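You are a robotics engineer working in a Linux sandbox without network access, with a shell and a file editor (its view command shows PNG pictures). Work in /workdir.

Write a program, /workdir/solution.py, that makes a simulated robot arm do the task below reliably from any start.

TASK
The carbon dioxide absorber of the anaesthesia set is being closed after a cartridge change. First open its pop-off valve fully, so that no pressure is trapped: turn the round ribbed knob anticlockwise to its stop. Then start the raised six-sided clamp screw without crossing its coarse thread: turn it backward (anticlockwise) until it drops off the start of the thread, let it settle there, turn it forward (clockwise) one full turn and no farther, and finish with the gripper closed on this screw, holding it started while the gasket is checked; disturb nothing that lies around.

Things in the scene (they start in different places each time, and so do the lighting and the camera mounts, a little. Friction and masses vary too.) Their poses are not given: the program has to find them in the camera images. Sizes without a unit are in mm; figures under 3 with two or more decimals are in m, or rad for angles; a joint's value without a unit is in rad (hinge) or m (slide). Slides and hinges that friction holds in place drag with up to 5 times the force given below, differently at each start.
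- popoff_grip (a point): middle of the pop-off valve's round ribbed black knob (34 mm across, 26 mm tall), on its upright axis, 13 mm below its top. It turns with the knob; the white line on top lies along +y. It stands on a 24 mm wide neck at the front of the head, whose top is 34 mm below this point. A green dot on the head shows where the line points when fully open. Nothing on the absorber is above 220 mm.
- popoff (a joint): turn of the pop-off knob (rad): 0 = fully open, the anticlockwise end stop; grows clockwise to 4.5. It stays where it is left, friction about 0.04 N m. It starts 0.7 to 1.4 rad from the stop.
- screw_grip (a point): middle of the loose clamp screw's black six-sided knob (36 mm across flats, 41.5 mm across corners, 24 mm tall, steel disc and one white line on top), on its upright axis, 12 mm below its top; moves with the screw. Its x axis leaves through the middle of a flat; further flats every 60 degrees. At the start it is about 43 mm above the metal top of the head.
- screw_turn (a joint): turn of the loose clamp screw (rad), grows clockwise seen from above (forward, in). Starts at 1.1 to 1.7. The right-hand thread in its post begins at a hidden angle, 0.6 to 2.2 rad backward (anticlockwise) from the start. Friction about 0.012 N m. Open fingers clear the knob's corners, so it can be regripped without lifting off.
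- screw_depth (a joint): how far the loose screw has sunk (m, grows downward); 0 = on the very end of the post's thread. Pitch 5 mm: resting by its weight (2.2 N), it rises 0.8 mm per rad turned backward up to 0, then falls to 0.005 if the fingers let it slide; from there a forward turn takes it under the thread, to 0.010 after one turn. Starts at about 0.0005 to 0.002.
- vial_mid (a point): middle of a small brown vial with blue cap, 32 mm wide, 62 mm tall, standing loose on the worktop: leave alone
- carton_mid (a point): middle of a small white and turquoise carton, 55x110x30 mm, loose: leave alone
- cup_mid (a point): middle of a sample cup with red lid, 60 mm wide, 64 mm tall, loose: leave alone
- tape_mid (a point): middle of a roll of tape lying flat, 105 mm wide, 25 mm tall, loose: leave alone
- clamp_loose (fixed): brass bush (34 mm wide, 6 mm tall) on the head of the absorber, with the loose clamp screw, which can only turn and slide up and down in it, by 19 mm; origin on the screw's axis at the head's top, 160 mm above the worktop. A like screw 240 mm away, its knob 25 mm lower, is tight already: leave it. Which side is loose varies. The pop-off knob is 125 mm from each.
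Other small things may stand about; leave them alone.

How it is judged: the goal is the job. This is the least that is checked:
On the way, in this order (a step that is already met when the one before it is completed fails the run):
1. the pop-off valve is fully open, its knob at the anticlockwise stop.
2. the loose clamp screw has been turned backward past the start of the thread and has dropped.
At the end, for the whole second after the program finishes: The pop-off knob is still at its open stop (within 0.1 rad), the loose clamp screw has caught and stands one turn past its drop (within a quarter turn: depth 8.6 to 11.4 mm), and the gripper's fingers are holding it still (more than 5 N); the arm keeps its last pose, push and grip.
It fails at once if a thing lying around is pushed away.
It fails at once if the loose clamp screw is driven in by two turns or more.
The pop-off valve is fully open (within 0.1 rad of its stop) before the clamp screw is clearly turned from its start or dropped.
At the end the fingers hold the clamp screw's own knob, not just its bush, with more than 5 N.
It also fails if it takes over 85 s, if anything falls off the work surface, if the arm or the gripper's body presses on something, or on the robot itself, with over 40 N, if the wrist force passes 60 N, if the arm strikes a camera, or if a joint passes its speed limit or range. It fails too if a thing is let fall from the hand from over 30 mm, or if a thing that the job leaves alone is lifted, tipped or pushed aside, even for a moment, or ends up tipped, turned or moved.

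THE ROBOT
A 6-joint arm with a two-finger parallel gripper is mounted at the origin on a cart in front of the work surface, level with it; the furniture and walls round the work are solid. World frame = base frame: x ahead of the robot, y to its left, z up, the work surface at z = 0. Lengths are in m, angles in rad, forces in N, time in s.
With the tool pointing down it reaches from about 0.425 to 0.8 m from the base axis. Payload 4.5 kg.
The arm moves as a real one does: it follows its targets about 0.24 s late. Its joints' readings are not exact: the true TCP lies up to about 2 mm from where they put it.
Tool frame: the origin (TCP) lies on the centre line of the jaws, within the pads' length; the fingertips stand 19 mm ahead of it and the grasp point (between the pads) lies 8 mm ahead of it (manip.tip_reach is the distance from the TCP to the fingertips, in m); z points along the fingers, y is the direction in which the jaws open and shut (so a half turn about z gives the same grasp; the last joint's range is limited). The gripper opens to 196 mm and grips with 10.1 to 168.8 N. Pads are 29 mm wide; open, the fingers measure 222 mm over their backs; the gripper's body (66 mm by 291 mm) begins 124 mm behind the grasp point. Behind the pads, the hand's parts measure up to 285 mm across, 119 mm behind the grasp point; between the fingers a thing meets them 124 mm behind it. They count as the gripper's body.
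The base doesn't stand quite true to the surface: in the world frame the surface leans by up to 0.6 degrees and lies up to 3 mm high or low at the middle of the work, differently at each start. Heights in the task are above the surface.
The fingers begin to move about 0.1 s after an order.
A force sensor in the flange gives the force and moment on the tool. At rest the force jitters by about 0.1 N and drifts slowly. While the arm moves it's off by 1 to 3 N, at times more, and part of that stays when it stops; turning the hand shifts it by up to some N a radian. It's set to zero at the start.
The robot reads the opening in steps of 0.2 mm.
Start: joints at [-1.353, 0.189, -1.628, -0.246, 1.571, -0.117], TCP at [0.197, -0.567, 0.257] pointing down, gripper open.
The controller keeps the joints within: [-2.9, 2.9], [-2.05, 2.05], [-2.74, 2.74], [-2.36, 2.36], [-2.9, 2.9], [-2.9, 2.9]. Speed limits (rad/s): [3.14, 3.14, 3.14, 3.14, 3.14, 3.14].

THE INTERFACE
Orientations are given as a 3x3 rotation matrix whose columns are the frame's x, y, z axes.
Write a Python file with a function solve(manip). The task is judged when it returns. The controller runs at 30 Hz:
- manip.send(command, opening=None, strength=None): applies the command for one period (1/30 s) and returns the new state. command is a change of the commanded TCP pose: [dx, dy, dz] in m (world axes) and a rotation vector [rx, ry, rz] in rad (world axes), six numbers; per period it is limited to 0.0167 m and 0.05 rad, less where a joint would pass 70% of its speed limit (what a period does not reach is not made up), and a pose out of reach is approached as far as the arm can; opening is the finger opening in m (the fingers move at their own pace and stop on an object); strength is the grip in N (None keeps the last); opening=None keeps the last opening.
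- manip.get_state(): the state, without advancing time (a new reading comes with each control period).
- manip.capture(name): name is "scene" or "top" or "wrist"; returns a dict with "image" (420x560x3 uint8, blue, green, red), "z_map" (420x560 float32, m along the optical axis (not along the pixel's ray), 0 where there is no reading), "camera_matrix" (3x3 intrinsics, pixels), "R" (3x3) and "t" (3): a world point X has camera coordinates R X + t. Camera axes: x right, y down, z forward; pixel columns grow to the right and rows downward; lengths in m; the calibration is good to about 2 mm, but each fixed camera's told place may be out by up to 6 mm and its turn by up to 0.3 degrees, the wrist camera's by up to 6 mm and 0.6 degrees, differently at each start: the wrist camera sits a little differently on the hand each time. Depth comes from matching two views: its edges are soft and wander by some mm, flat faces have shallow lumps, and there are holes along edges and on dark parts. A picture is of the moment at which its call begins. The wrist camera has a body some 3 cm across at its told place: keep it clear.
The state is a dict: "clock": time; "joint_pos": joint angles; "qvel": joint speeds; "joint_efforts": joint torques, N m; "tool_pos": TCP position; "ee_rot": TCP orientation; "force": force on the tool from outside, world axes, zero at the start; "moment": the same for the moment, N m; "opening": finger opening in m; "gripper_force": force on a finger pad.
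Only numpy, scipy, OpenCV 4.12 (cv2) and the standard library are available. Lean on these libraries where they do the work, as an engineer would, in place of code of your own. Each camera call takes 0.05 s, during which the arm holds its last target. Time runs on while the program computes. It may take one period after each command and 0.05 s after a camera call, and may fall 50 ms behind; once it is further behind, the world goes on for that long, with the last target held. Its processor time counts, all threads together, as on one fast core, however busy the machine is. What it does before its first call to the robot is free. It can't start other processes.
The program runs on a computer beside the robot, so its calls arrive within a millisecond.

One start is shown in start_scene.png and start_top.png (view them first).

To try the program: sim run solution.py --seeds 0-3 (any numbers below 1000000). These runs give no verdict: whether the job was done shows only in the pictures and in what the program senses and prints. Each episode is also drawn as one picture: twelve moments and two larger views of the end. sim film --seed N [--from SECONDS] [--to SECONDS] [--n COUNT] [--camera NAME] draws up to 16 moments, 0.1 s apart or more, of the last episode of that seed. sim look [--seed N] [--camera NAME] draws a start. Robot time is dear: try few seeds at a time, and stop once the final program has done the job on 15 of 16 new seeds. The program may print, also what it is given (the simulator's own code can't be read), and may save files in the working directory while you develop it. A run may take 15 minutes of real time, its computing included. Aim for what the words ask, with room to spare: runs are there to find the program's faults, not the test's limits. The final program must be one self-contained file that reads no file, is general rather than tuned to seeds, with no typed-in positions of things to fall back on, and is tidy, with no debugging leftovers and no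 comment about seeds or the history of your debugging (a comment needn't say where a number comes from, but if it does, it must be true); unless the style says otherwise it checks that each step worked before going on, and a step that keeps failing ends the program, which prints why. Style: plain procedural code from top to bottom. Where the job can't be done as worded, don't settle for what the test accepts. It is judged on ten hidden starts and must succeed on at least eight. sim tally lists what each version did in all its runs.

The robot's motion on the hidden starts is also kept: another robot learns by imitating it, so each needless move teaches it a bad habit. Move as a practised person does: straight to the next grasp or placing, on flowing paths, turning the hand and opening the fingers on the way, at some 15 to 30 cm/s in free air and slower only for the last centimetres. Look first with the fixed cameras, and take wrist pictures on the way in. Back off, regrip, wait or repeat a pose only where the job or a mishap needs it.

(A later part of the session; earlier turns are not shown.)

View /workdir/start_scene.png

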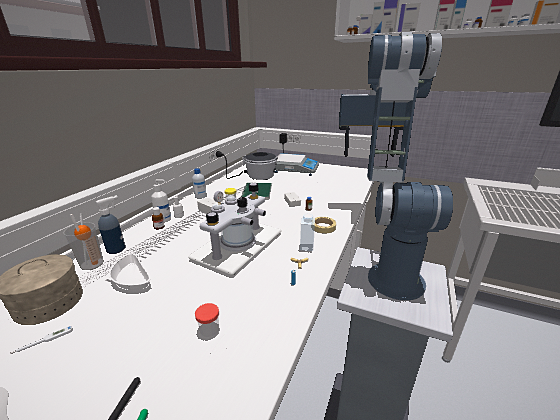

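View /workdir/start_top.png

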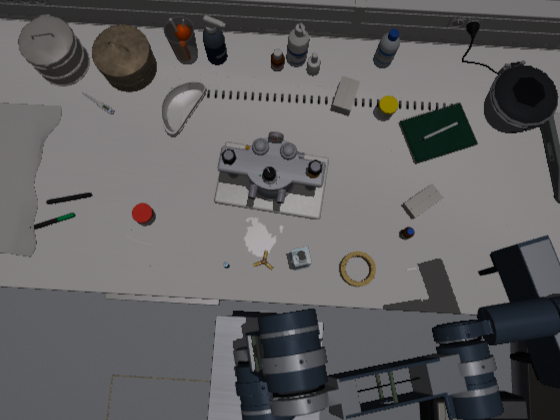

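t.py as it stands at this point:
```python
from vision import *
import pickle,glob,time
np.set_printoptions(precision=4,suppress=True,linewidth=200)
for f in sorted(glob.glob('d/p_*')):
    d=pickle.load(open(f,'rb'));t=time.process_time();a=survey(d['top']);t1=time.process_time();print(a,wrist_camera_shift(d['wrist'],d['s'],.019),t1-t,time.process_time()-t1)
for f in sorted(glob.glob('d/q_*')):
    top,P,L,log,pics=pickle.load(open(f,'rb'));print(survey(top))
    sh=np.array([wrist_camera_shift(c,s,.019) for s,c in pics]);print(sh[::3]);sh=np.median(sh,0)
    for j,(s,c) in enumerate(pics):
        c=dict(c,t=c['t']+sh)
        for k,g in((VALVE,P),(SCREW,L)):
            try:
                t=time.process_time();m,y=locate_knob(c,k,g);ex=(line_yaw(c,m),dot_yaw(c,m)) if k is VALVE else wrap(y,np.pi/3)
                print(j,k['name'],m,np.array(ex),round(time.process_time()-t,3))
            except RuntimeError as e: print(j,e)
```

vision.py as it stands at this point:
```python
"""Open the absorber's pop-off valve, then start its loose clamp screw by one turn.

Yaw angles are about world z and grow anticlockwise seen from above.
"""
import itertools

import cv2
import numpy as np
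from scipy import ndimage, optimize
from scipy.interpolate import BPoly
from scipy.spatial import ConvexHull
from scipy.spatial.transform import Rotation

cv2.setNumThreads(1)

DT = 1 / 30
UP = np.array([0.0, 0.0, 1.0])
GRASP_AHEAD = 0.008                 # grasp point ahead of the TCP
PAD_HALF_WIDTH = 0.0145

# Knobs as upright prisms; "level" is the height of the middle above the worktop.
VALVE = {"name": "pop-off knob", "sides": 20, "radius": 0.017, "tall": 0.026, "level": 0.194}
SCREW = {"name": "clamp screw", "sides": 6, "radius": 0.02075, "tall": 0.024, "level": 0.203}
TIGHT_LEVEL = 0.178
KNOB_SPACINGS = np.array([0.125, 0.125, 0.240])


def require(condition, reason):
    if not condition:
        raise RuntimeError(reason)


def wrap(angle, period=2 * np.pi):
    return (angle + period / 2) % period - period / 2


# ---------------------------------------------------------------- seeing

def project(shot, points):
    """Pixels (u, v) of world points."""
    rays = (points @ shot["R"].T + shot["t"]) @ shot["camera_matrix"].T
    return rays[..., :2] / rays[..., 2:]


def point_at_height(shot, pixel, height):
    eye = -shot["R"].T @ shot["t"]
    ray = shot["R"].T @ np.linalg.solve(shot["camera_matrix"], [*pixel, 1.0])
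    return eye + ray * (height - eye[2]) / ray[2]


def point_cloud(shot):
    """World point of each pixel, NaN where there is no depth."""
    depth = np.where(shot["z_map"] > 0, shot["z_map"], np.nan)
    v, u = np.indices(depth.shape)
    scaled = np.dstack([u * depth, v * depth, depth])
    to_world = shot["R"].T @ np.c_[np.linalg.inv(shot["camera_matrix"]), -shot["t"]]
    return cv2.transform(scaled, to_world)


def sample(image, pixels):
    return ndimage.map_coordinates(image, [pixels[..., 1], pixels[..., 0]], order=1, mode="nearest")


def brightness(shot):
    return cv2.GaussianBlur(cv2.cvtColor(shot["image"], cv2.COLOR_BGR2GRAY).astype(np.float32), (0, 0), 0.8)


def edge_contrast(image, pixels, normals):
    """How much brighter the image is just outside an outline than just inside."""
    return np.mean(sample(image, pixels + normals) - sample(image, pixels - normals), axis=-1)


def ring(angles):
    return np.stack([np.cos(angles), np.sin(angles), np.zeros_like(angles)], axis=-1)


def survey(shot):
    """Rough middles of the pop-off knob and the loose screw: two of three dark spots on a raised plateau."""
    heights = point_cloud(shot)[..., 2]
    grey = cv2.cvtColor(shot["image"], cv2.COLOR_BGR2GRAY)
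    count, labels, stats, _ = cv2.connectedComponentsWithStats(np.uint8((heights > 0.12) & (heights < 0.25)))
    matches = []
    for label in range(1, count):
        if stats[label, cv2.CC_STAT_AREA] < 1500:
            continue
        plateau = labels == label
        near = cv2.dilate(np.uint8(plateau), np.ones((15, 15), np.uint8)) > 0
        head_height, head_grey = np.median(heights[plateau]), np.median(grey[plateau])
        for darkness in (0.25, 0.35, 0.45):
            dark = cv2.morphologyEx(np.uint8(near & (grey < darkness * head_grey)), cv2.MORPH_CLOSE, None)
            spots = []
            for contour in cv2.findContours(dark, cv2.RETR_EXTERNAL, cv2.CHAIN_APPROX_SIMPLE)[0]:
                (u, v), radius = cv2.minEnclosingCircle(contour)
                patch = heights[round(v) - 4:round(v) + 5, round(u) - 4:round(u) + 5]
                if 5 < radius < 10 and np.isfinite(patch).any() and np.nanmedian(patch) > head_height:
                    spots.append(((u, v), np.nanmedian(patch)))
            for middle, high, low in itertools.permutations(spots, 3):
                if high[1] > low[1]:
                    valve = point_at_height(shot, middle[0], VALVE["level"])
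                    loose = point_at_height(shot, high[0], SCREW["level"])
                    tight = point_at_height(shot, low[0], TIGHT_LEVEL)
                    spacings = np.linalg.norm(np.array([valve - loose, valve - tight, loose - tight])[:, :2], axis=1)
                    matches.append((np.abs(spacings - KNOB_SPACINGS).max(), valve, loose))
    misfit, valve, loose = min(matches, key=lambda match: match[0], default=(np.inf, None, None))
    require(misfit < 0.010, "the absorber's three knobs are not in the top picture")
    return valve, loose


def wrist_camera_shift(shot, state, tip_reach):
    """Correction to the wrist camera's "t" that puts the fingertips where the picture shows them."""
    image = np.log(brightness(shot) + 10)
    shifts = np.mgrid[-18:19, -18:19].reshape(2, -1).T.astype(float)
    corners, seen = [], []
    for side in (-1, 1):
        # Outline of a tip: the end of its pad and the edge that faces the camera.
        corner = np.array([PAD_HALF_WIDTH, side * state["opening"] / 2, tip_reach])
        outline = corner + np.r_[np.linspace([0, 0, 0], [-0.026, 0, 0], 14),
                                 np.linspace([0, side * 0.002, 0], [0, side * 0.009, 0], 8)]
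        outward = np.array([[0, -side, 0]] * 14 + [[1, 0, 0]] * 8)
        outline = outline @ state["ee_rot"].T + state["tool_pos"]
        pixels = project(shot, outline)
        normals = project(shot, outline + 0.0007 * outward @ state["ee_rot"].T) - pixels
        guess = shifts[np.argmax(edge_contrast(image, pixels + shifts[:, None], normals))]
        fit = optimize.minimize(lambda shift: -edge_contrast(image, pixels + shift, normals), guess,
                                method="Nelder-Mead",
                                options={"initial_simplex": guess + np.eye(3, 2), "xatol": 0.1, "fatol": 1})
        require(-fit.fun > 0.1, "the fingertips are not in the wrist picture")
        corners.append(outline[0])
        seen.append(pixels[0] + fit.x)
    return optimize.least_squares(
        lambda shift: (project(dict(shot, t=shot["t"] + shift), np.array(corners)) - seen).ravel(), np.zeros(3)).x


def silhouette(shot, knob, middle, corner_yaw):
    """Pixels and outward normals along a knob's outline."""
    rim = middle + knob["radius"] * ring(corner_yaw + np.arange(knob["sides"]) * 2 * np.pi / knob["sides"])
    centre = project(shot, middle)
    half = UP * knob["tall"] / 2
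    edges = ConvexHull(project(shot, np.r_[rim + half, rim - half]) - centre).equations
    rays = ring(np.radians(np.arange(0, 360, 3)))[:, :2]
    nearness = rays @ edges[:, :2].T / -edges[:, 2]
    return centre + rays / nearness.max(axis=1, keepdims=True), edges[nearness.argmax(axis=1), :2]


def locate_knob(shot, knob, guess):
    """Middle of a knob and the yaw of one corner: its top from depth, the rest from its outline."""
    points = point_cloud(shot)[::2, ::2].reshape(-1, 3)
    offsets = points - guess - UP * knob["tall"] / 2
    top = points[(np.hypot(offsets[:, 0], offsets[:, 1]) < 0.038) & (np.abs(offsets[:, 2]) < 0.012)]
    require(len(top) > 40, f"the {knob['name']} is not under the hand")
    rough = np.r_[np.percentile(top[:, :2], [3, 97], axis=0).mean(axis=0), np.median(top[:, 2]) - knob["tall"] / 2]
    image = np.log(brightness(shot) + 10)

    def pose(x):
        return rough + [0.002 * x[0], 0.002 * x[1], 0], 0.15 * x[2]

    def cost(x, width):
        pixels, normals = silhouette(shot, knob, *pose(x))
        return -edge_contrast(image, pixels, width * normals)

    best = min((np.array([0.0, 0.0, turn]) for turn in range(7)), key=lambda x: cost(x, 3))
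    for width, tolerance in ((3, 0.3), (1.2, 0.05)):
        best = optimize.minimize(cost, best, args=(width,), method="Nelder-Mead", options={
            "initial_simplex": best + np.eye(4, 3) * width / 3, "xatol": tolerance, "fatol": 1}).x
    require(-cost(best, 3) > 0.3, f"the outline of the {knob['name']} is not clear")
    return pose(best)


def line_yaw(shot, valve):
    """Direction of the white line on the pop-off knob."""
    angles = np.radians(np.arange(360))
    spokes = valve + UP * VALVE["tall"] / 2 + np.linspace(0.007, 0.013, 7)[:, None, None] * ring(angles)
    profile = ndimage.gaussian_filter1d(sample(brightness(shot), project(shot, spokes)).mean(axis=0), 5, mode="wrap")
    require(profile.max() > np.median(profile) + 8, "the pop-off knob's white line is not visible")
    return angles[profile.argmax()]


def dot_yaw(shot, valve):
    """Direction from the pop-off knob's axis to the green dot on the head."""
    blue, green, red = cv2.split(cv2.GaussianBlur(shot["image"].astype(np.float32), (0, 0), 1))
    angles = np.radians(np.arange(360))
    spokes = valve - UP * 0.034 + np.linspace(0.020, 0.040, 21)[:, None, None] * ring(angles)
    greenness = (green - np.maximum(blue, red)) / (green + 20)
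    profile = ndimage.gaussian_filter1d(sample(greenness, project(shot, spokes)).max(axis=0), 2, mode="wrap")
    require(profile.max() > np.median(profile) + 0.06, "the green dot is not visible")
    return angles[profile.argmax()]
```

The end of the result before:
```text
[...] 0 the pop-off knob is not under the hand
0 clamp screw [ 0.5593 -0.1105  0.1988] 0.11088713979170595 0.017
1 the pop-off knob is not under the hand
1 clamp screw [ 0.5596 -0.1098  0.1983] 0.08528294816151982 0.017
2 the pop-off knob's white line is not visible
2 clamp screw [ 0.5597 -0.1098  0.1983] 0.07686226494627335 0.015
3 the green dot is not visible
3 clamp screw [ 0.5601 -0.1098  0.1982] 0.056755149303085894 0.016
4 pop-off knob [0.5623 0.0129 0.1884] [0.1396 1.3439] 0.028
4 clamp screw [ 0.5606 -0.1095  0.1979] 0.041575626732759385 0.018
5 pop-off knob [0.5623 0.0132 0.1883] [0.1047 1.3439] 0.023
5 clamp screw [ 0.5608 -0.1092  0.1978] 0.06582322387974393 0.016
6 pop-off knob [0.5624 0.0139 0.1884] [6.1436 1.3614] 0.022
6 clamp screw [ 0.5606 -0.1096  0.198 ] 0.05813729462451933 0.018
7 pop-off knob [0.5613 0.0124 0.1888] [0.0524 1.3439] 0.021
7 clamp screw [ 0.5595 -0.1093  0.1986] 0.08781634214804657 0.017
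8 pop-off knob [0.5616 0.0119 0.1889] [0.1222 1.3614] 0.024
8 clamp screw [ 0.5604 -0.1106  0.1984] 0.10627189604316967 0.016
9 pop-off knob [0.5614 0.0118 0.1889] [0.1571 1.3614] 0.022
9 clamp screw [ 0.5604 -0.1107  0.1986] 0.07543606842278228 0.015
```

```bash
cd /workdir; cat > t2.py <<'E'
from vision import *
import pickle,glob,time
def crop(c,ctr,pts,h=45,k=4):
    u,v=np.round(ctr).astype(int);im=cv2.copyMakeBorder(c['image'],h,h,h,h,0)[v:v+2*h,u:u+2*h]
    im=cv2.resize((255*(im/255)**.55).astype(np.uint8),None,fx=k,fy=k,interpolation=cv2.INTER_CUBIC)
    for p in pts: cv2.circle(im,tuple(np.round((p-[u-h,v-h]+.5)*k-.5).astype(int).tolist()),1,(0,0,255),-1)
    return im
rows=[]
for f in sorted(glob.glob('d/q_*')):
    top,P,L,log,pics=pickle.load(open(f,'rb'));r=[]
    for j,k,g in((5,VALVE,P),(9,VALVE,P),(6,SCREW,L),(9,SCREW,L)):
        s,c=pics[j];sh=wrist_camera_shift(c,s,.019);sh[2]=0;c=dict(c,t=c['t']+sh)
        m,y=locate_knob(c,k,g);W=point_cloud(c);z=W[...,2];print(m,np.median(z[abs(z-.16)<.012]),np.median(z[abs(z)<.009]))
        r.append(crop(c,project(c,m),np.r_[silhouette(c,k,m,y)[0][::2],[project(c,m+UP*k['tall']/2)]]))
    rows.append(np.hstack(r))
r=[]
for f in sorted(glob.glob('d/p_*'))[2:]:
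    d=pickle.load(open(f,'rb'));c,s=d['wrist'],d['s'];c=dict(c,t=c['t']+wrist_camera_shift(c,s,.019))
    for side in(-1,1):
        X=np.array([[x,side*(s['opening']/2+y),z] for x in(-.0145,.0145) for y in (0,.013) for z in(.019,-.003)])@s['ee_rot'].T+s['tool_pos']
        p=project(c,X);r.append(crop(c,p.mean(0),p))
rows.append(np.hstack(r))
cv2.imwrite('o.png',np.vstack(rows))
E
python3 t2.py
```

View /workdir/o.png

```text
[0.54876306 0.05752557 0.19295041] 0.15967605752513392 -0.00016912863332818606
Traceback (most recent call last):
  File "/workdir/t2.py", line 13, in <module>
    m,y=locate_knob(c,k,g);W=point_cloud(c);z=W[...,2];print(m,np.median(z[abs(z-.16)<.012]),np.median(z[abs(z)<.009]))
        ~~~~~~~~~~~^^^^^^^
  File "/workdir/vision.py", line 165, in locate_knob
    require(-cost(best, 3) > 0.3, f"the outline of the {knob['name']} is not clear")
    ~~~~~~~^^^^^^^^^^^^^^^^^^^^^^^^^^^^^^^^^^^^^^^^^^^^^^^^^^^^^^^^^^^^^^^^^^^^^^^^^
  File "/workdir/vision.py", line 30, in require
    raise RuntimeError(reason)
RuntimeError: the outline of the pop-off knob is not clear
```

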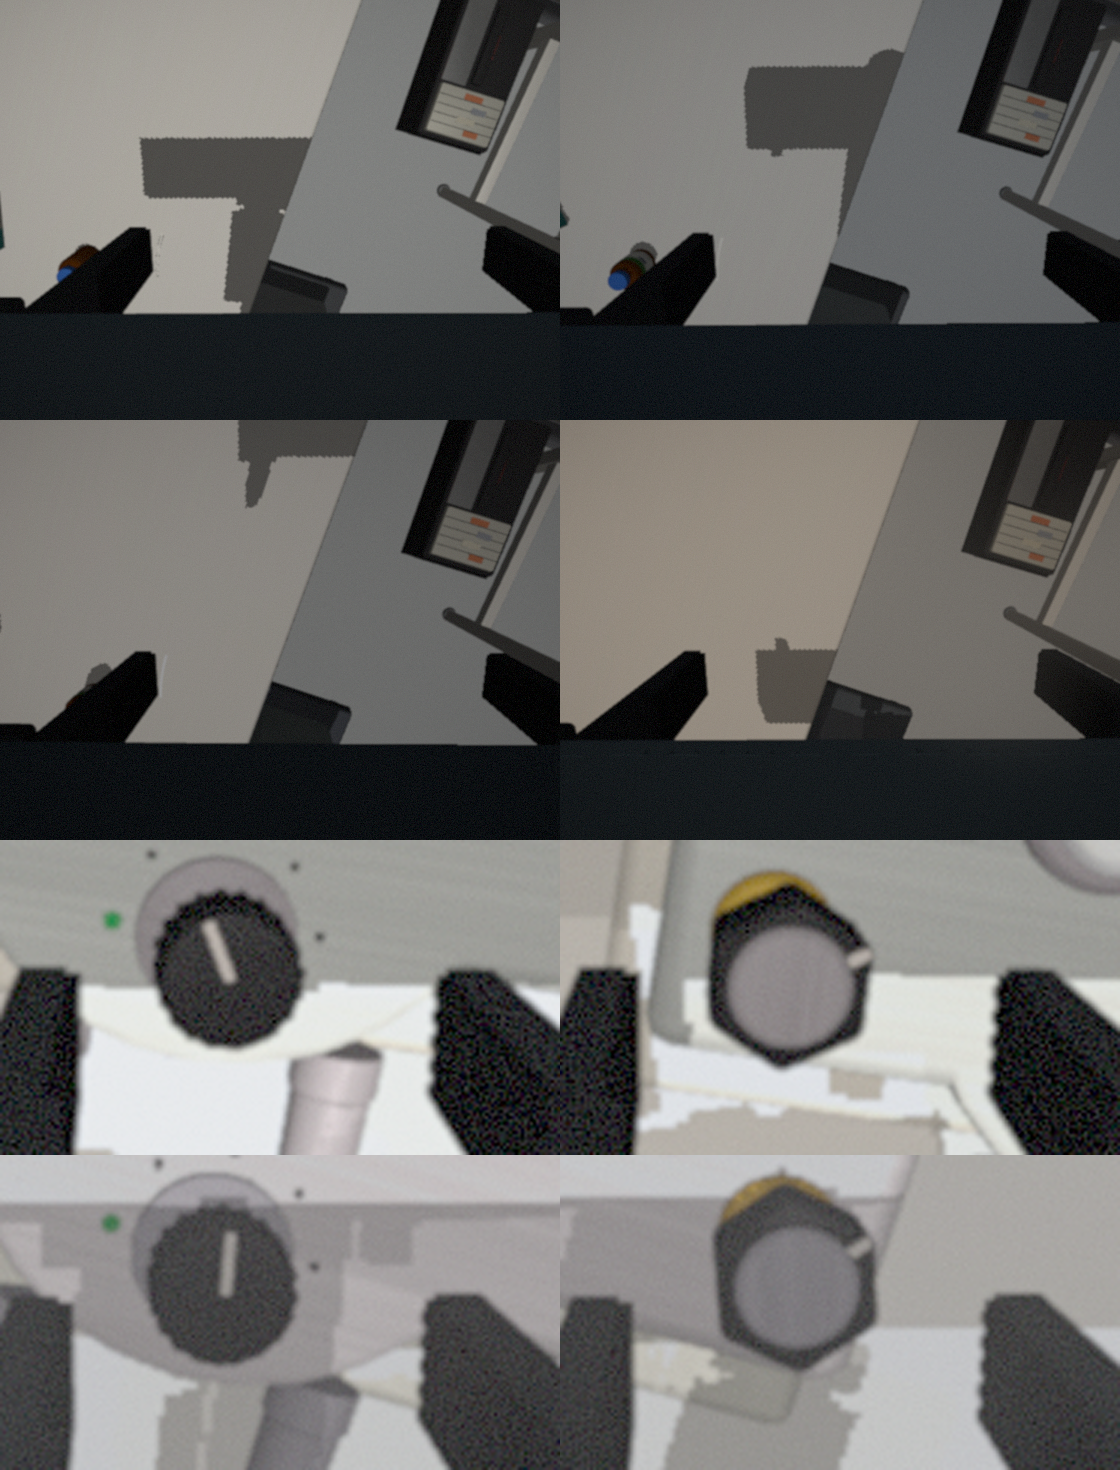

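```bash
cd /workdir; sed -i 's/(9,VALVE,P)/(6,VALVE,P)/; s/o.png/ov.png/' t2.py; python3 t2.py
```

View /workdir/ov.png

```text
[0.54876306 0.05752557 0.19295041] 0.15967605752513392 -0.00016912863332818606
[0.55078541 0.05993827 0.19307042] 0.16007794623383215 0.0013979838929017718
[0.59956081 0.1739726  0.20423396] 0.16007794623383215 0.0013979838929017718
[0.60164492 0.17246912 0.20443473] 0.16039326815235092 0.00254530489314167
[0.56267475 0.01227774 0.1920618 ] 0.15869733757060156 -0.001605921855517084
[0.56331243 0.01392535 0.19211852] 0.15861834203294697 -0.0014853404207468834
[ 0.56147958 -0.10972704  0.20174107] 0.15861834203294697 -0.0014853404207468834
[ 0.56123475 -0.11068737  0.20231923] 0.15927315834075634 -0.0016857658224307959
```

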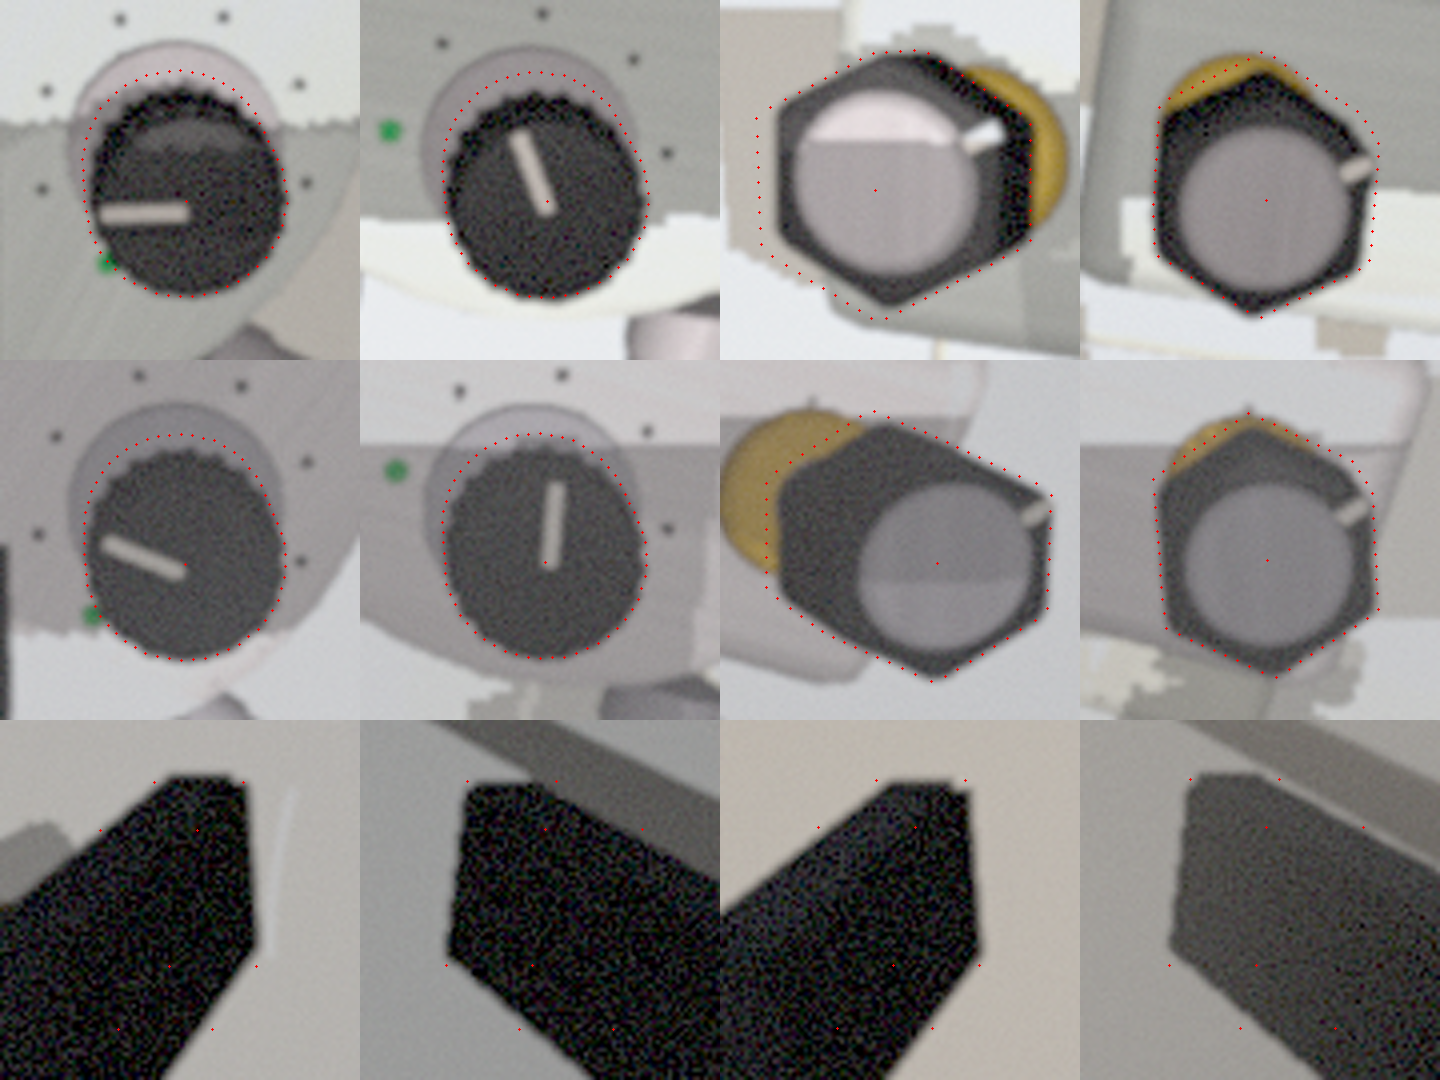

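```bash
cd /workdir; python3 - <<'E'
s=open('vision.py').read()
a=s.index("def wrist_camera_shift");b=s.index("def silhouette")
s=s[:a]+'''def wrist_camera_shift(shot, state, tip_reach):
    """Sideways correction to the wrist camera's "t" that puts the fingertips where the picture shows them."""
    image = np.log(brightness(shot) + 10)
    trials = np.mgrid[-18:19, -18:19].reshape(2, -1).T.astype(float)
    shifts = []
    for side in (-1, 1):
        # Outline of a tip: the end of its pad and the edge that faces the camera.
        corner = np.array([TIP_HALF_WIDTH, side * state["opening"] / 2, tip_reach])
        outline = corner + np.r_[np.linspace([-0.002, 0, 0], [-0.024, 0, 0], 12),
                                 np.linspace([0, side * 0.002, 0], [0, side * 0.009, 0], 8)]
        outward = np.array([[0, -side, 0]] * 12 + [[1, 0, 0]] * 8)
        outline = outline @ state["ee_rot"].T + state["tool_pos"]
        pixels = project(shot, outline)
        normals = project(shot, outline + 0.0007 * outward @ state["ee_rot"].T) - pixels
        guess = trials[np.argmax(edge_contrast(image, pixels + trials[:, None], normals))]
        fit = refine(lambda shift: -edge_contrast(image, pixels + shift, normals), guess, 1.0)
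        require(-fit.fun > 0.1, "the fingertips are not in the wrist picture")
        distance = shot["R"][2] @ outline[0] + shot["t"][2]
        shifts.append(fit.x * distance / shot["camera_matrix"][0, 0])
    return np.r_[np.mean(shifts, axis=0), 0.0]


'''+s[b:]
s=s.replace("PAD_HALF_WIDTH = 0.0145","TIP_HALF_WIDTH = 0.0135             # of a fingertip's dark outline in the wrist picture")
s=s.replace('''def ring(''','''def refine(cost, start, step):
    simplex = start + step * np.eye(len(start) + 1, len(start))
    return optimize.minimize(cost, start, method="Nelder-Mead",
                             options={"initial_simplex": simplex, "xatol": step / 8, "fatol": np.inf})


def ring(''')
a=s.index("    def cost(x, width)");b=s.index("def dot_yaw")
s=s[:a]+'''    def cost(x, width):
        # x[3] insets the outline, since blur makes a dark shape look smaller.
        pixels, normals = silhouette(shot, knob, *pose(x))
        return -edge_contrast(image, pixels - x[3] * normals, width * normals)

    best = min((np.array([0.0, 0.0, turn, 1.5]) for turn in range(7)), key=lambda x: cost(x, 3))
    best = refine(lambda x: cost(x, 2.5), best, 1.0).x
    best = refine(lambda x: cost(x, 1.2), best, 0.4).x
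    require(-cost(best, 2.5) > 0.25, f"the outline of the {knob['name']} is not clear")
    return pose(best)


def line_yaw(shot, valve):
    """Direction of the white line on the pop-off knob."""
    grid = np.mgrid[-28:29, -28:29, 0:1].reshape(3, -1).T * 0.0005
    face = grid[np.linalg.norm(grid, axis=1) < 0.013]
    grey = sample(brightness(shot), project(shot, valve + UP * VALVE["tall"] / 2 + face))
    require(grey.max() > np.median(grey) + 12, "the pop-off knob's white line is not visible")
    line = face[grey > 0.6 * np.median(grey) + 0.4 * np.percentile(grey, 98), :2]
    along = cv2.fitLine(np.float32(line * 1000), cv2.DIST_HUBER, 0, 0.01, 0.01)[:2, 0]
    along = along * np.sign(along @ line.mean(axis=0))
    return np.arctan2(along[1], along[0])


'''+s[b:]
open('vision.py','w').write(s)
E
python3 t.py | grep -v "not under"; python3 t2.py >/dev/null
```

View /workdir/ov.png

```text
(array([ 0.4801, -0.0535,  0.194 ]), array([ 0.5177, -0.1709,  0.203 ])) [0.0005 0.     0.    ] 0.027956998000000066 0.006214651999999932
(array([ 0.5353, -0.0334,  0.194 ]), array([ 0.5266, -0.1594,  0.203 ])) [0.0016 0.0035 0.    ] 0.02021594900000001 0.008222925000000103
(array([ 0.5043, -0.0269,  0.194 ]), array([ 0.504, -0.153,  0.203])) [0.002  0.0036 0.    ] 0.016615996999999938 0.006872836000000104
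(array([0.5192, 0.0767, 0.194 ]), array([ 0.5883, -0.0257,  0.203 ])) [-0.0037  0.0021  0.    ] 0.01637506099999997 0.007747009000000027
(array([0.5455, 0.0581, 0.194 ]), array([0.5941, 0.1715, 0.203 ]))
[[ 0.0019 -0.0051  0.    ]
 [ 0.002  -0.0052  0.    ]
 [ 0.002  -0.0052  0.    ]
 [ 0.0021 -0.0052  0.    ]]
2 the green dot is not visible
3 the green dot is not visible
4 pop-off knob [0.5481 0.0596 0.1932] [0.3597 1.4312] 0.045
5 pop-off knob [0.5482 0.0596 0.1931] [0.3495 1.4486] 0.052
6 pop-off knob [0.5483 0.0607 0.1932] [0.3779 1.4486] 0.032
6 clamp screw [0.5996 0.1733 0.2044] -0.08406101711899716 0.022
7 pop-off knob [0.5475 0.0617 0.1934] [0.3085 1.4312] 0.042
7 clamp screw [0.5996 0.1735 0.2044] -0.11171322802584183 0.026
8 clamp screw [0.5995 0.1739 0.2047] -0.08854744450449548 0.025
9 the outline of the pop-off knob is not clear
9 clamp screw [0.5994 0.174  0.2046] -0.08575224646918189 0.026
(array([0.556 , 0.0127, 0.194 ]), array([ 0.5519, -0.1099,  0.203 ]))
[[ 0.0002 -0.0032  0.    ]
 [ 0.0002 -0.003   0.    ]
 [ 0.0002 -0.0032  0.    ]
 [ 0.0002 -0.0032  0.    ]]
0 clamp screw [ 0.5598 -0.1095  0.2027] 0.06662804451639037 0.021
1 clamp screw [ 0.56   -0.1097  0.2023] 0.07501237315695364 0.022
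2 the green dot is not visible
2 clamp screw [ 0.5603 -0.1097  0.2022] 0.07479801688157384 0.023
3 the green dot is not visible
3 clamp screw [ 0.5604 -0.1097  0.2021] 0.06852828012715806 0.026
4 pop-off knob [0.5621 0.0143 0.1923] [-0.064  1.309] 0.03
4 clamp screw [ 0.5606 -0.1097  0.2018] 0.08508804599619257 0.022
5 pop-off knob [0.5622 0.0142 0.1923] [-0.0636  1.309 ] 0.029
5 clamp screw [ 0.5608 -0.1097  0.2017] 0.08840317787043961 0.022
6 pop-off knob [0.5615 0.014  0.1923] [-0.057   1.3265] 0.029
6 clamp screw [ 0.56   -0.1103  0.2019] 0.07435532580666859 0.023
7 pop-off knob [0.5612 0.0137 0.1927] [-0.0824  1.3265] 0.03
7 clamp screw [ 0.56   -0.1103  0.2024] 0.08972432371479455 0.022
8 pop-off knob [0.5609 0.0137 0.1928] [-0.074   1.3265] 0.03
8 clamp screw [ 0.5597 -0.1103  0.2023] 0.0876353890391488 0.023
9 pop-off knob [0.5609 0.0136 0.1928] [-0.0862  1.3439] 0.027
9 clamp screw [ 0.5595 -0.1103  0.2025] 0.06320497168704653 0.024
```

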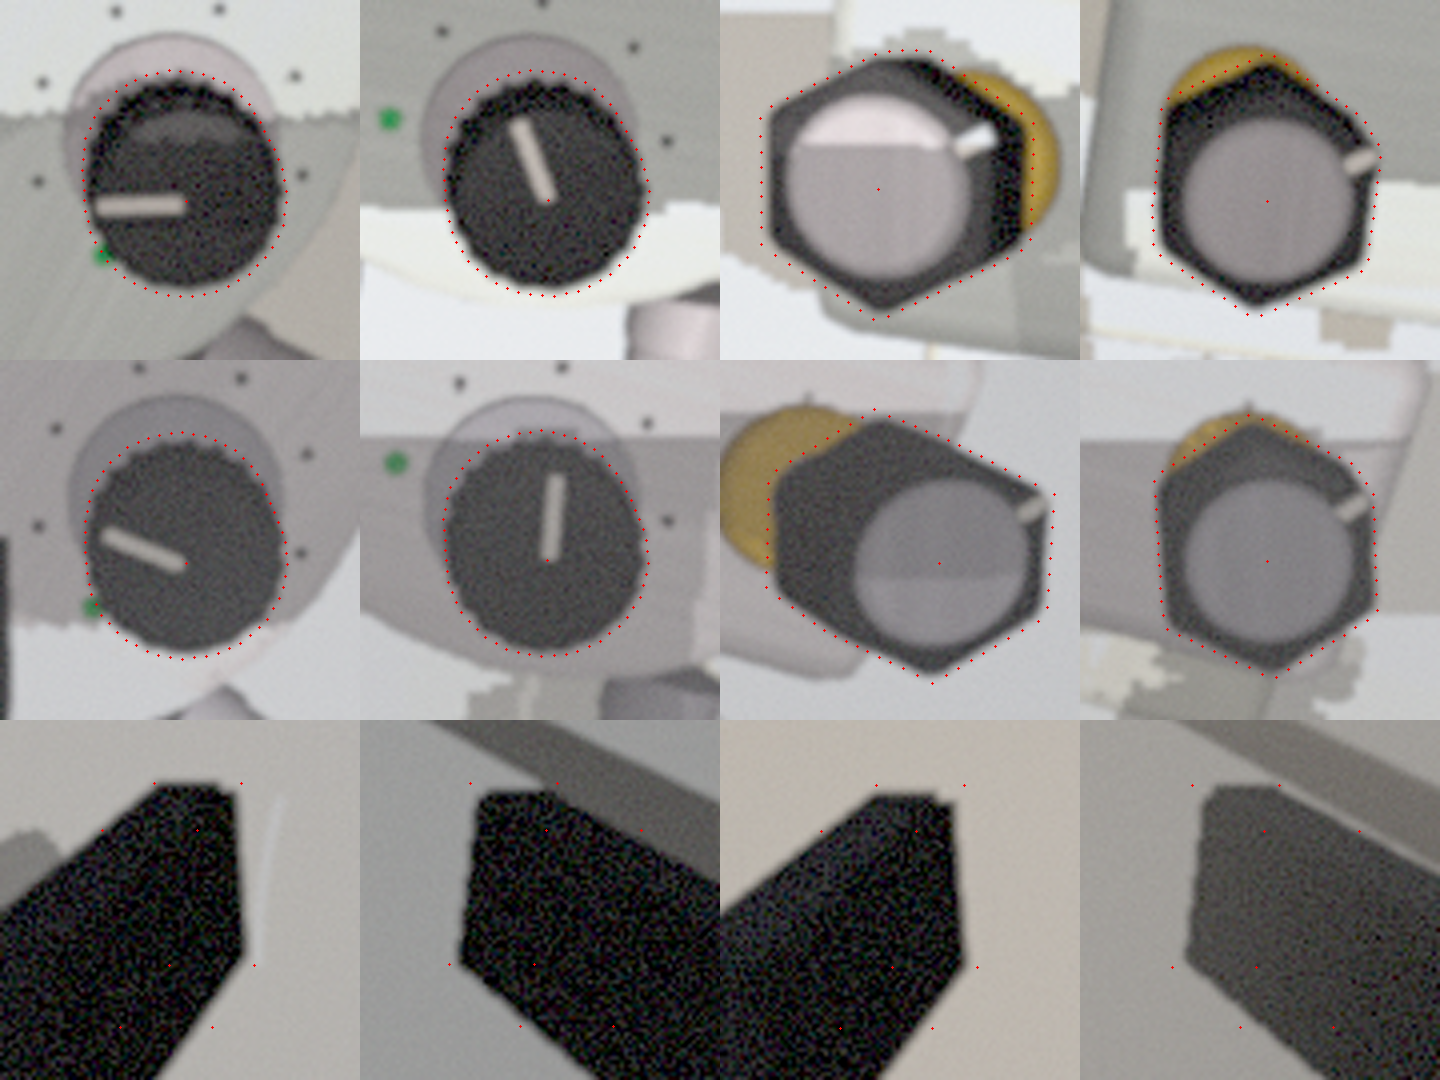

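```bash
cd /workdir; python3 - <<'E'
s=open('vision.py').read()
s=s.replace('''KNOB_SPACINGS = np.array([0.125, 0.125, 0.240])
''','''KNOB_SPACINGS = np.array([0.125, 0.125, 0.240])
FLAT_STEP = np.pi / 3
PITCH = 0.005
LEAD = PITCH / (2 * np.pi)          # the screw rises this far per radian anticlockwise
MAX_BACK_TURN = 2.55                # the thread begins at most 2.2 rad back
WRIST_LIMIT = 2.8

APPROACH_OPENING = 0.076
REGRIP_OPENING = 0.054
VALVE_GRIP = 30.0
SCREW_GRIP = 30.0
STOP_TORQUE = 0.25                  # rise over the running torque that marks the valve's stop
PRESS = 5.0                         # light push that keeps the screw on its thread
GIVE = 0.00012                      # m/s that the hand yields per newton
''')
s=s.replace('"radius": 0.017,','"width": 0.034, "radius": 0.017,').replace('"radius": 0.02075,','"width": 0.036, "radius": 0.02075,')
s=s.replace('''"""Rough middles of the pop-off knob and the loose screw: two of three dark spots on a raised plateau."""''','''"""Rough middles of the pop-off knob, the loose screw and the tight one: dark spots on a raised plateau."""''')
s=s.replace(".max(), valve, loose))",".max(), (valve, loose, tight)))").replace("misfit, valve, loose = min","misfit, knobs = min").replace("(np.inf, None, None)","(np.inf, None)").replace("    return valve, loose\n","    return knobs\n")
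s+='''

# ---------------------------------------------------------------- moving
# "arm" holds the robot, its latest state, the commanded pose [x, y, z, yaw] and the sensor corrections.

def hand_yaw(arm):
    """Measured yaw, on the same turn as the commanded one."""
    rot = arm["state"]["ee_rot"]
    return arm["pose"][3] + wrap(np.arctan2(rot[1, 0], rot[0, 0]) - arm["pose"][3])


def yaw_range(arm):
    """Yaws that the last joint allows here; that joint counts clockwise."""
    middle = hand_yaw(arm) + arm["state"]["joint_pos"][5]
    return middle - WRIST_LIMIT, middle + WRIST_LIMIT


def load(arm):
    """Force and torque about z on the hand since the fingers last closed."""
    return np.r_[arm["state"]["force"], arm["state"]["moment"][2]] - arm["tare"]


def wrist_picture(arm):
    shot = arm["manip"].capture("wrist")
    return dict(shot, t=shot["t"] + arm["camera_shift"])


def step(arm, pose, opening=None, strength=None):
    """Command a pose, hand pointing down, for one period."""
    rot = Rotation.from_euler("xz", [np.pi, pose[3]])
    command = np.r_[pose[:3] - arm["pose"][:3], (rot * arm["rot"].inv()).as_rotvec()]
    arm.update(state=arm["manip"].send(command, opening, strength), pose=np.array(pose), rot=rot)


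def flowing(points, durations, blend):
    """One sample per period through the points, with the corners and ends rounded over `blend` seconds."""
    knots = np.r_[0, np.cumsum(durations)]
    times = np.arange(-blend / 2, knots[-1] + blend / 2 + DT, DT)
    window = np.hanning(2 * int(blend / 2 / DT) + 3)
    straight = make_interp_spline(knots, points, k=1)(np.clip(times, 0, knots[-1]))
    return ndimage.convolve1d(straight, window / window.sum(), axis=0, mode="nearest")


def fly_over(arm, middle, yaw, lift):
    """Head for a knob until it shows between the fingers; returns the rest of the path down to it."""
    goal = np.r_[middle + UP * GRASP_AHEAD, yaw]
    above = goal + [0, 0, 0.065, 0]
    points, durations = [arm["pose"]], []
    if lift:
        points.append(arm["pose"] + [0, 0, lift, 0])
        durations.append(lift / 0.14)
    across = above - points[-1]
    durations.append(max(np.linalg.norm(across[:3]) / 0.27, abs(across[3]) / 1.3, 0.6))
    path = list(flowing(points + [above, goal], durations + [0.8], 0.5))
    while len(path) > 20 and np.linalg.norm(arm["state"]["tool_pos"][:2] - goal[:2]) > 0.008:
        step(arm, path.pop(0), APPROACH_OPENING)
    return np.array(path)


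def land(arm, path, middle, yaw):
    """Finish a path, bending it to end with the grasp point at `middle`."""
    correction = np.r_[middle + UP * GRASP_AHEAD, yaw] - path[-1]
    for pose, u in zip(path, np.linspace(0, 1, len(path) + 1)[1:]):
        step(arm, pose + correction * u * u * (3 - 2 * u))


def yield_step(arm, turn=0.0, rise=0.0, press=0.0):
    """One period of turning a held knob, giving way to side forces and pushing down with `press`."""
    force = load(arm)[:3] - UP * press
    force[:2] -= np.clip(force[:2], -2.0, 2.0)
    step(arm, arm["pose"] + np.r_[GIVE * DT * force + UP * rise, turn])


def grip(arm, knob, strength):
    """Close on a knob, zeroing the force sensor just before the pads touch."""
    free, firm = [], 0
    step(arm, arm["pose"], 0.0, strength)
    for _ in range(60):
        state = arm["state"]
        if state["opening"] > knob["width"] + 0.008:
            free.append(load(arm) + arm["tare"])
            arm["tare"] = np.mean(free[-4:], axis=0)
        firm = firm + 1 if state["gripper_force"] > 0.7 * strength else 0
        if firm == 3:
            break
        yield_step(arm)
    require(firm == 3 and abs(state["opening"] - knob["width"]) < 0.003,
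            f"the fingers did not close on the {knob['name']} (opening {state['opening'] * 1000:.1f} mm)")


def release(arm, opening):
    for _ in range(30):
        step(arm, arm["pose"], opening)
        if arm["state"]["opening"] > 0.044:
            return
    raise RuntimeError("the fingers did not open")


# ---------------------------------------------------------------- the job

def open_valve(arm, expected):
    """Turn the held pop-off knob anticlockwise until its stop is felt, about `expected` radians on."""
    start, speed, torques = arm["pose"][3], 0.0, []
    while arm["pose"][3] - start < expected + 0.4:
        left = expected - (arm["pose"][3] - start)
        speed = min(speed + 4.0 * DT, np.clip(4.0 * left, 0.25, 1.1))
        yield_step(arm, turn=speed * DT)
        torques.append(-load(arm)[3])
        if hand_yaw(arm) - start > expected - 0.25 and torques[-1] > np.median(torques[-24:-8]) + STOP_TORQUE:
            return
    raise RuntimeError("the pop-off valve's stop was not felt")


def press_down(arm, speed, reach):
    """Lower the held screw until the thread carries the hand's push."""
    floor = arm["pose"][2] - reach
    while load(arm)[2] < 0.7 * PRESS:
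        require(arm["pose"][2] > floor, "the screw does not come to rest on its thread")
        yield_step(arm, rise=-speed * DT, press=PRESS)


def find_thread_start(arm):
    """Turn the held screw backward until the thread stops carrying it; returns the hand's yaw at that moment."""
    start, speed, unloaded = arm["pose"][3], 0.0, []
    while arm["pose"][3] - start < MAX_BACK_TURN:
        speed = min(speed + 3.0 * DT, 0.6)
        yield_step(arm, turn=speed * DT, rise=LEAD * speed * DT, press=PRESS)
        unloaded = unloaded + [hand_yaw(arm)] if load(arm)[2] < 0.5 else []
        if len(unloaded) == 3:
            return unloaded[0]
    raise RuntimeError("the screw did not drop off the start of its thread")


def screw_forward(arm, angle):
    """Turn the held screw clockwise, following its thread down."""
    for turn in np.diff(flowing([0.0, -angle], [angle / 1.3], 0.4)):
        yield_step(arm, turn=turn, rise=LEAD * turn, press=PRESS / 2)
        require(np.linalg.norm(load(arm)[:3]) < 35, "the screw binds in its thread")
    for _ in range(30):
        if abs(hand_yaw(arm) - arm["pose"][3]) < 0.02:
            return
        yield_step(arm)
    raise RuntimeError("the screw does not follow the hand")


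def close_absorber(manip):
    # Look from the start pose.
    valve, screw, tight = survey(manip.capture("top"))
    state = manip.get_state()
    rot = state["ee_rot"]
    arm = {"manip": manip, "state": state, "rot": Rotation.from_matrix(rot), "tare": np.zeros(4),
           "pose": np.r_[state["tool_pos"], np.arctan2(rot[1, 0], rot[0, 0])],
           "camera_shift": wrist_camera_shift(manip.capture("wrist"), state, manip.tip_reach)}

    # Take the pop-off knob with the hand wound clockwise, but not so far that the knob hides the green dot.
    rearward = (screw + tight) / 2 - valve
    yaw = np.arctan2(rearward[1], rearward[0]) - 0.7
    path = fly_over(arm, valve, yaw, lift=0.0)
    shot = wrist_picture(arm)
    seen, _ = locate_knob(shot, VALVE, valve)
    valve, screw = seen, screw + seen - valve
    open_yaw = dot_yaw(shot, valve)
    to_stop = wrap(open_yaw - line_yaw(shot, valve))
    land(arm, path, valve, yaw)
    grip(arm, VALVE, VALVE_GRIP)

    # Open it, and check that its line points at the dot.
    open_valve(arm, to_stop)
    turned = hand_yaw(arm) - yaw
    release(arm, APPROACH_OPENING)
    off_dot = wrap(open_yaw - line_yaw(wrist_picture(arm), valve))
    print(f"pop-off valve: stop seen {to_stop:.2f} rad away, felt after {turned:.2f}; line {off_dot:.2f} from the dot")
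    require(abs(off_dot) < 0.2, "the pop-off knob stopped short of the green dot")

    # Take the screw by a pair of flats that leaves the wrist room for the whole backward turn.
    bearing_change = np.arctan2(screw[1], screw[0]) - np.arctan2(valve[1], valve[0])
    yaw = min(arm["pose"][3], yaw_range(arm)[1] + bearing_change - MAX_BACK_TURN - FLAT_STEP / 2)
    path = fly_over(arm, screw, yaw, lift=0.06)
    screw, corner_yaw = locate_knob(wrist_picture(arm), SCREW, screw)
    yaw += wrap(corner_yaw - yaw, FLAT_STEP)
    land(arm, path, screw, yaw)
    grip(arm, SCREW, SCREW_GRIP)

    # Turn it backward under a light push until it drops, and let it settle.
    press_down(arm, 0.001, 0.004)
    drop_yaw = find_thread_start(arm)
    crest = arm["state"]["tool_pos"][2]
    press_down(arm, 0.004, PITCH + 0.004)
    drop = crest - arm["state"]["tool_pos"][2]
    print(f"clamp screw: dropped {drop * 1000:.1f} mm after {drop_yaw - yaw:.2f} rad backward")
    require(drop > 0.6 * PITCH, "the screw did not fall by a pitch")

    # One turn forward from the drop. That is more than the wrist's range, so regrip once, half a turn back.
    screw_forward(arm, arm["pose"][3] - drop_yaw + np.pi)
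    release(arm, REGRIP_OPENING)
    for pose in flowing([arm["pose"], arm["pose"] + [0, 0, 0, np.pi]], [np.pi / 1.45], 0.3):
        step(arm, pose)
    grip(arm, SCREW, SCREW_GRIP)
    screw_forward(arm, np.pi)

    # Keep holding it.
    depth = crest - arm["state"]["tool_pos"][2]
    print(f"clamp screw: one turn in, {depth * 1000:.1f} mm deep, held with {arm['state']['gripper_force']:.0f} N")
    require(abs(depth - 2 * PITCH) < 0.0025, "the screw is not at the depth of one turn")
    require(arm["state"]["gripper_force"] > 10, "the fingers have lost the screw")


def solve(manip):
    try:
        close_absorber(manip)
    except RuntimeError as error:
        print(f"Stopped: {error}")
'''
s=s.replace("import BPoly","import make_interp_spline")
open('solution.py','w').write(s)
E
cat > harness.txt <<'E'

_solve=solve
def solve(manip):
    import pickle
    log=[];pics=[]
    class M:
        tip_reach=manip.tip_reach
        def get_state(s): return manip.get_state()
        def capture(s,n):
            st=manip.get_state();c=manip.capture(n);pics.append((n,st,c));return c
        def send(s,c,o=None,g=None):
            st=manip.send(c,o,g);log.append((st,np.array(c),o));return st
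    try: _solve(M())
    finally:
        f='d/r_%d.pkl'%(int(pics[0][2]['image'].sum())%100000);print(f)
        pickle.dump((log,pics),open(f,'wb'))
E
cat > plot.py <<'E'
import sys,pickle,numpy as np,cv2
def panel(t,ys,name,W=1500,H=150):
    im=np.full((H,W,3),255,np.uint8);ys=np.atleast_2d(ys);lo,hi=ys.min(),ys.max()+1e-9
    X=lambda t_:50+(t_-t[0])/(t[-1]-t[0])*(W-60);Y=lambda y:H-12-(y-lo)/(hi-lo)*(H-24)
    for k in range(int(t[0])+1,int(t[-1])+1): cv2.line(im,(int(X(k)),0),(int(X(k)),H),(225,225,225));cv2.putText(im,str(k),(int(X(k)),H-2),0,.35,0)
    if lo<0<hi: cv2.line(im,(50,int(Y(0))),(W,int(Y(0))),(170,170,170))
    for y,c in zip(ys,[(0,0,220),(0,150,0),(220,0,0)]): cv2.polylines(im,[np.c_[X(t),Y(y)].astype(np.int32)],False,c,1,cv2.LINE_AA)
    cv2.putText(im,'%.2f %s'%(hi,name),(0,12),0,.42,0);cv2.putText(im,'%.2f'%lo,(0,H-10),0,.42,0);im[-1]=0;return im
out=[]
for f in sys.argv[1:]:
    log,_=pickle.load(open(f,'rb'));g=lambda k:np.array([l[0][k] for l in log]);t=g('clock');m=t>3.3
    zc=g('tool_pos')[0,2]+np.cumsum([l[1][2] for l in log])
    for n,y in (('Fxy',g('force').T[:2]),('Fz',g('force').T[2:]),('Mz',g('moment').T[2:]),('z',np.clip([g('tool_pos')[:,2],zc],0,.218)*1e3),('q6',g('joint_pos').T[5:]),('open,grip',np.array([g('opening')*1e3,g('gripper_force')]))): out.append(panel(t[m],y[:,m],n))
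cv2.imwrite('plot.png',np.vstack(out))
E
cat solution.py harness.txt > dev.py; sim run dev.py --seeds 4-5; python3 plot.py d/r_*
```

View /workdir/plot.png

```text
seed 4: ran (24.62 s)
  peaks (forces smoothed over 0.04 s; joint_speed as a share of its limit): {'wrist_N': 18.88, 'joint_speed': 0.46}
  printed:
    pop-off valve: stop seen 1.41 rad away, felt after 1.36; line 0.05 from the dot
    clamp screw: dropped 4.2 mm after 1.67 rad backward
    clamp screw: one turn in, 10.2 mm deep, held with 30 N
    d/r_87500.pkl
seed 5: ran (24.12 s)
  peaks (forces smoothed over 0.04 s; joint_speed as a share of its limit): {'wrist_N': 22.59, 'joint_speed': 0.46}
  printed:
    pop-off valve: stop seen 1.07 rad away, felt after 1.05; line 0.04 from the dot
    clamp screw: dropped 3.7 mm after 1.47 rad backward
    clamp screw: one turn in, 9.7 mm deep, held with 30 N
    d/r_4635.pkl
seed 4 drawn, picture: /workdir/pics/film_8_4.png
seed 5 drawn, picture: /workdir/pics/film_8_5.png
2 run
```

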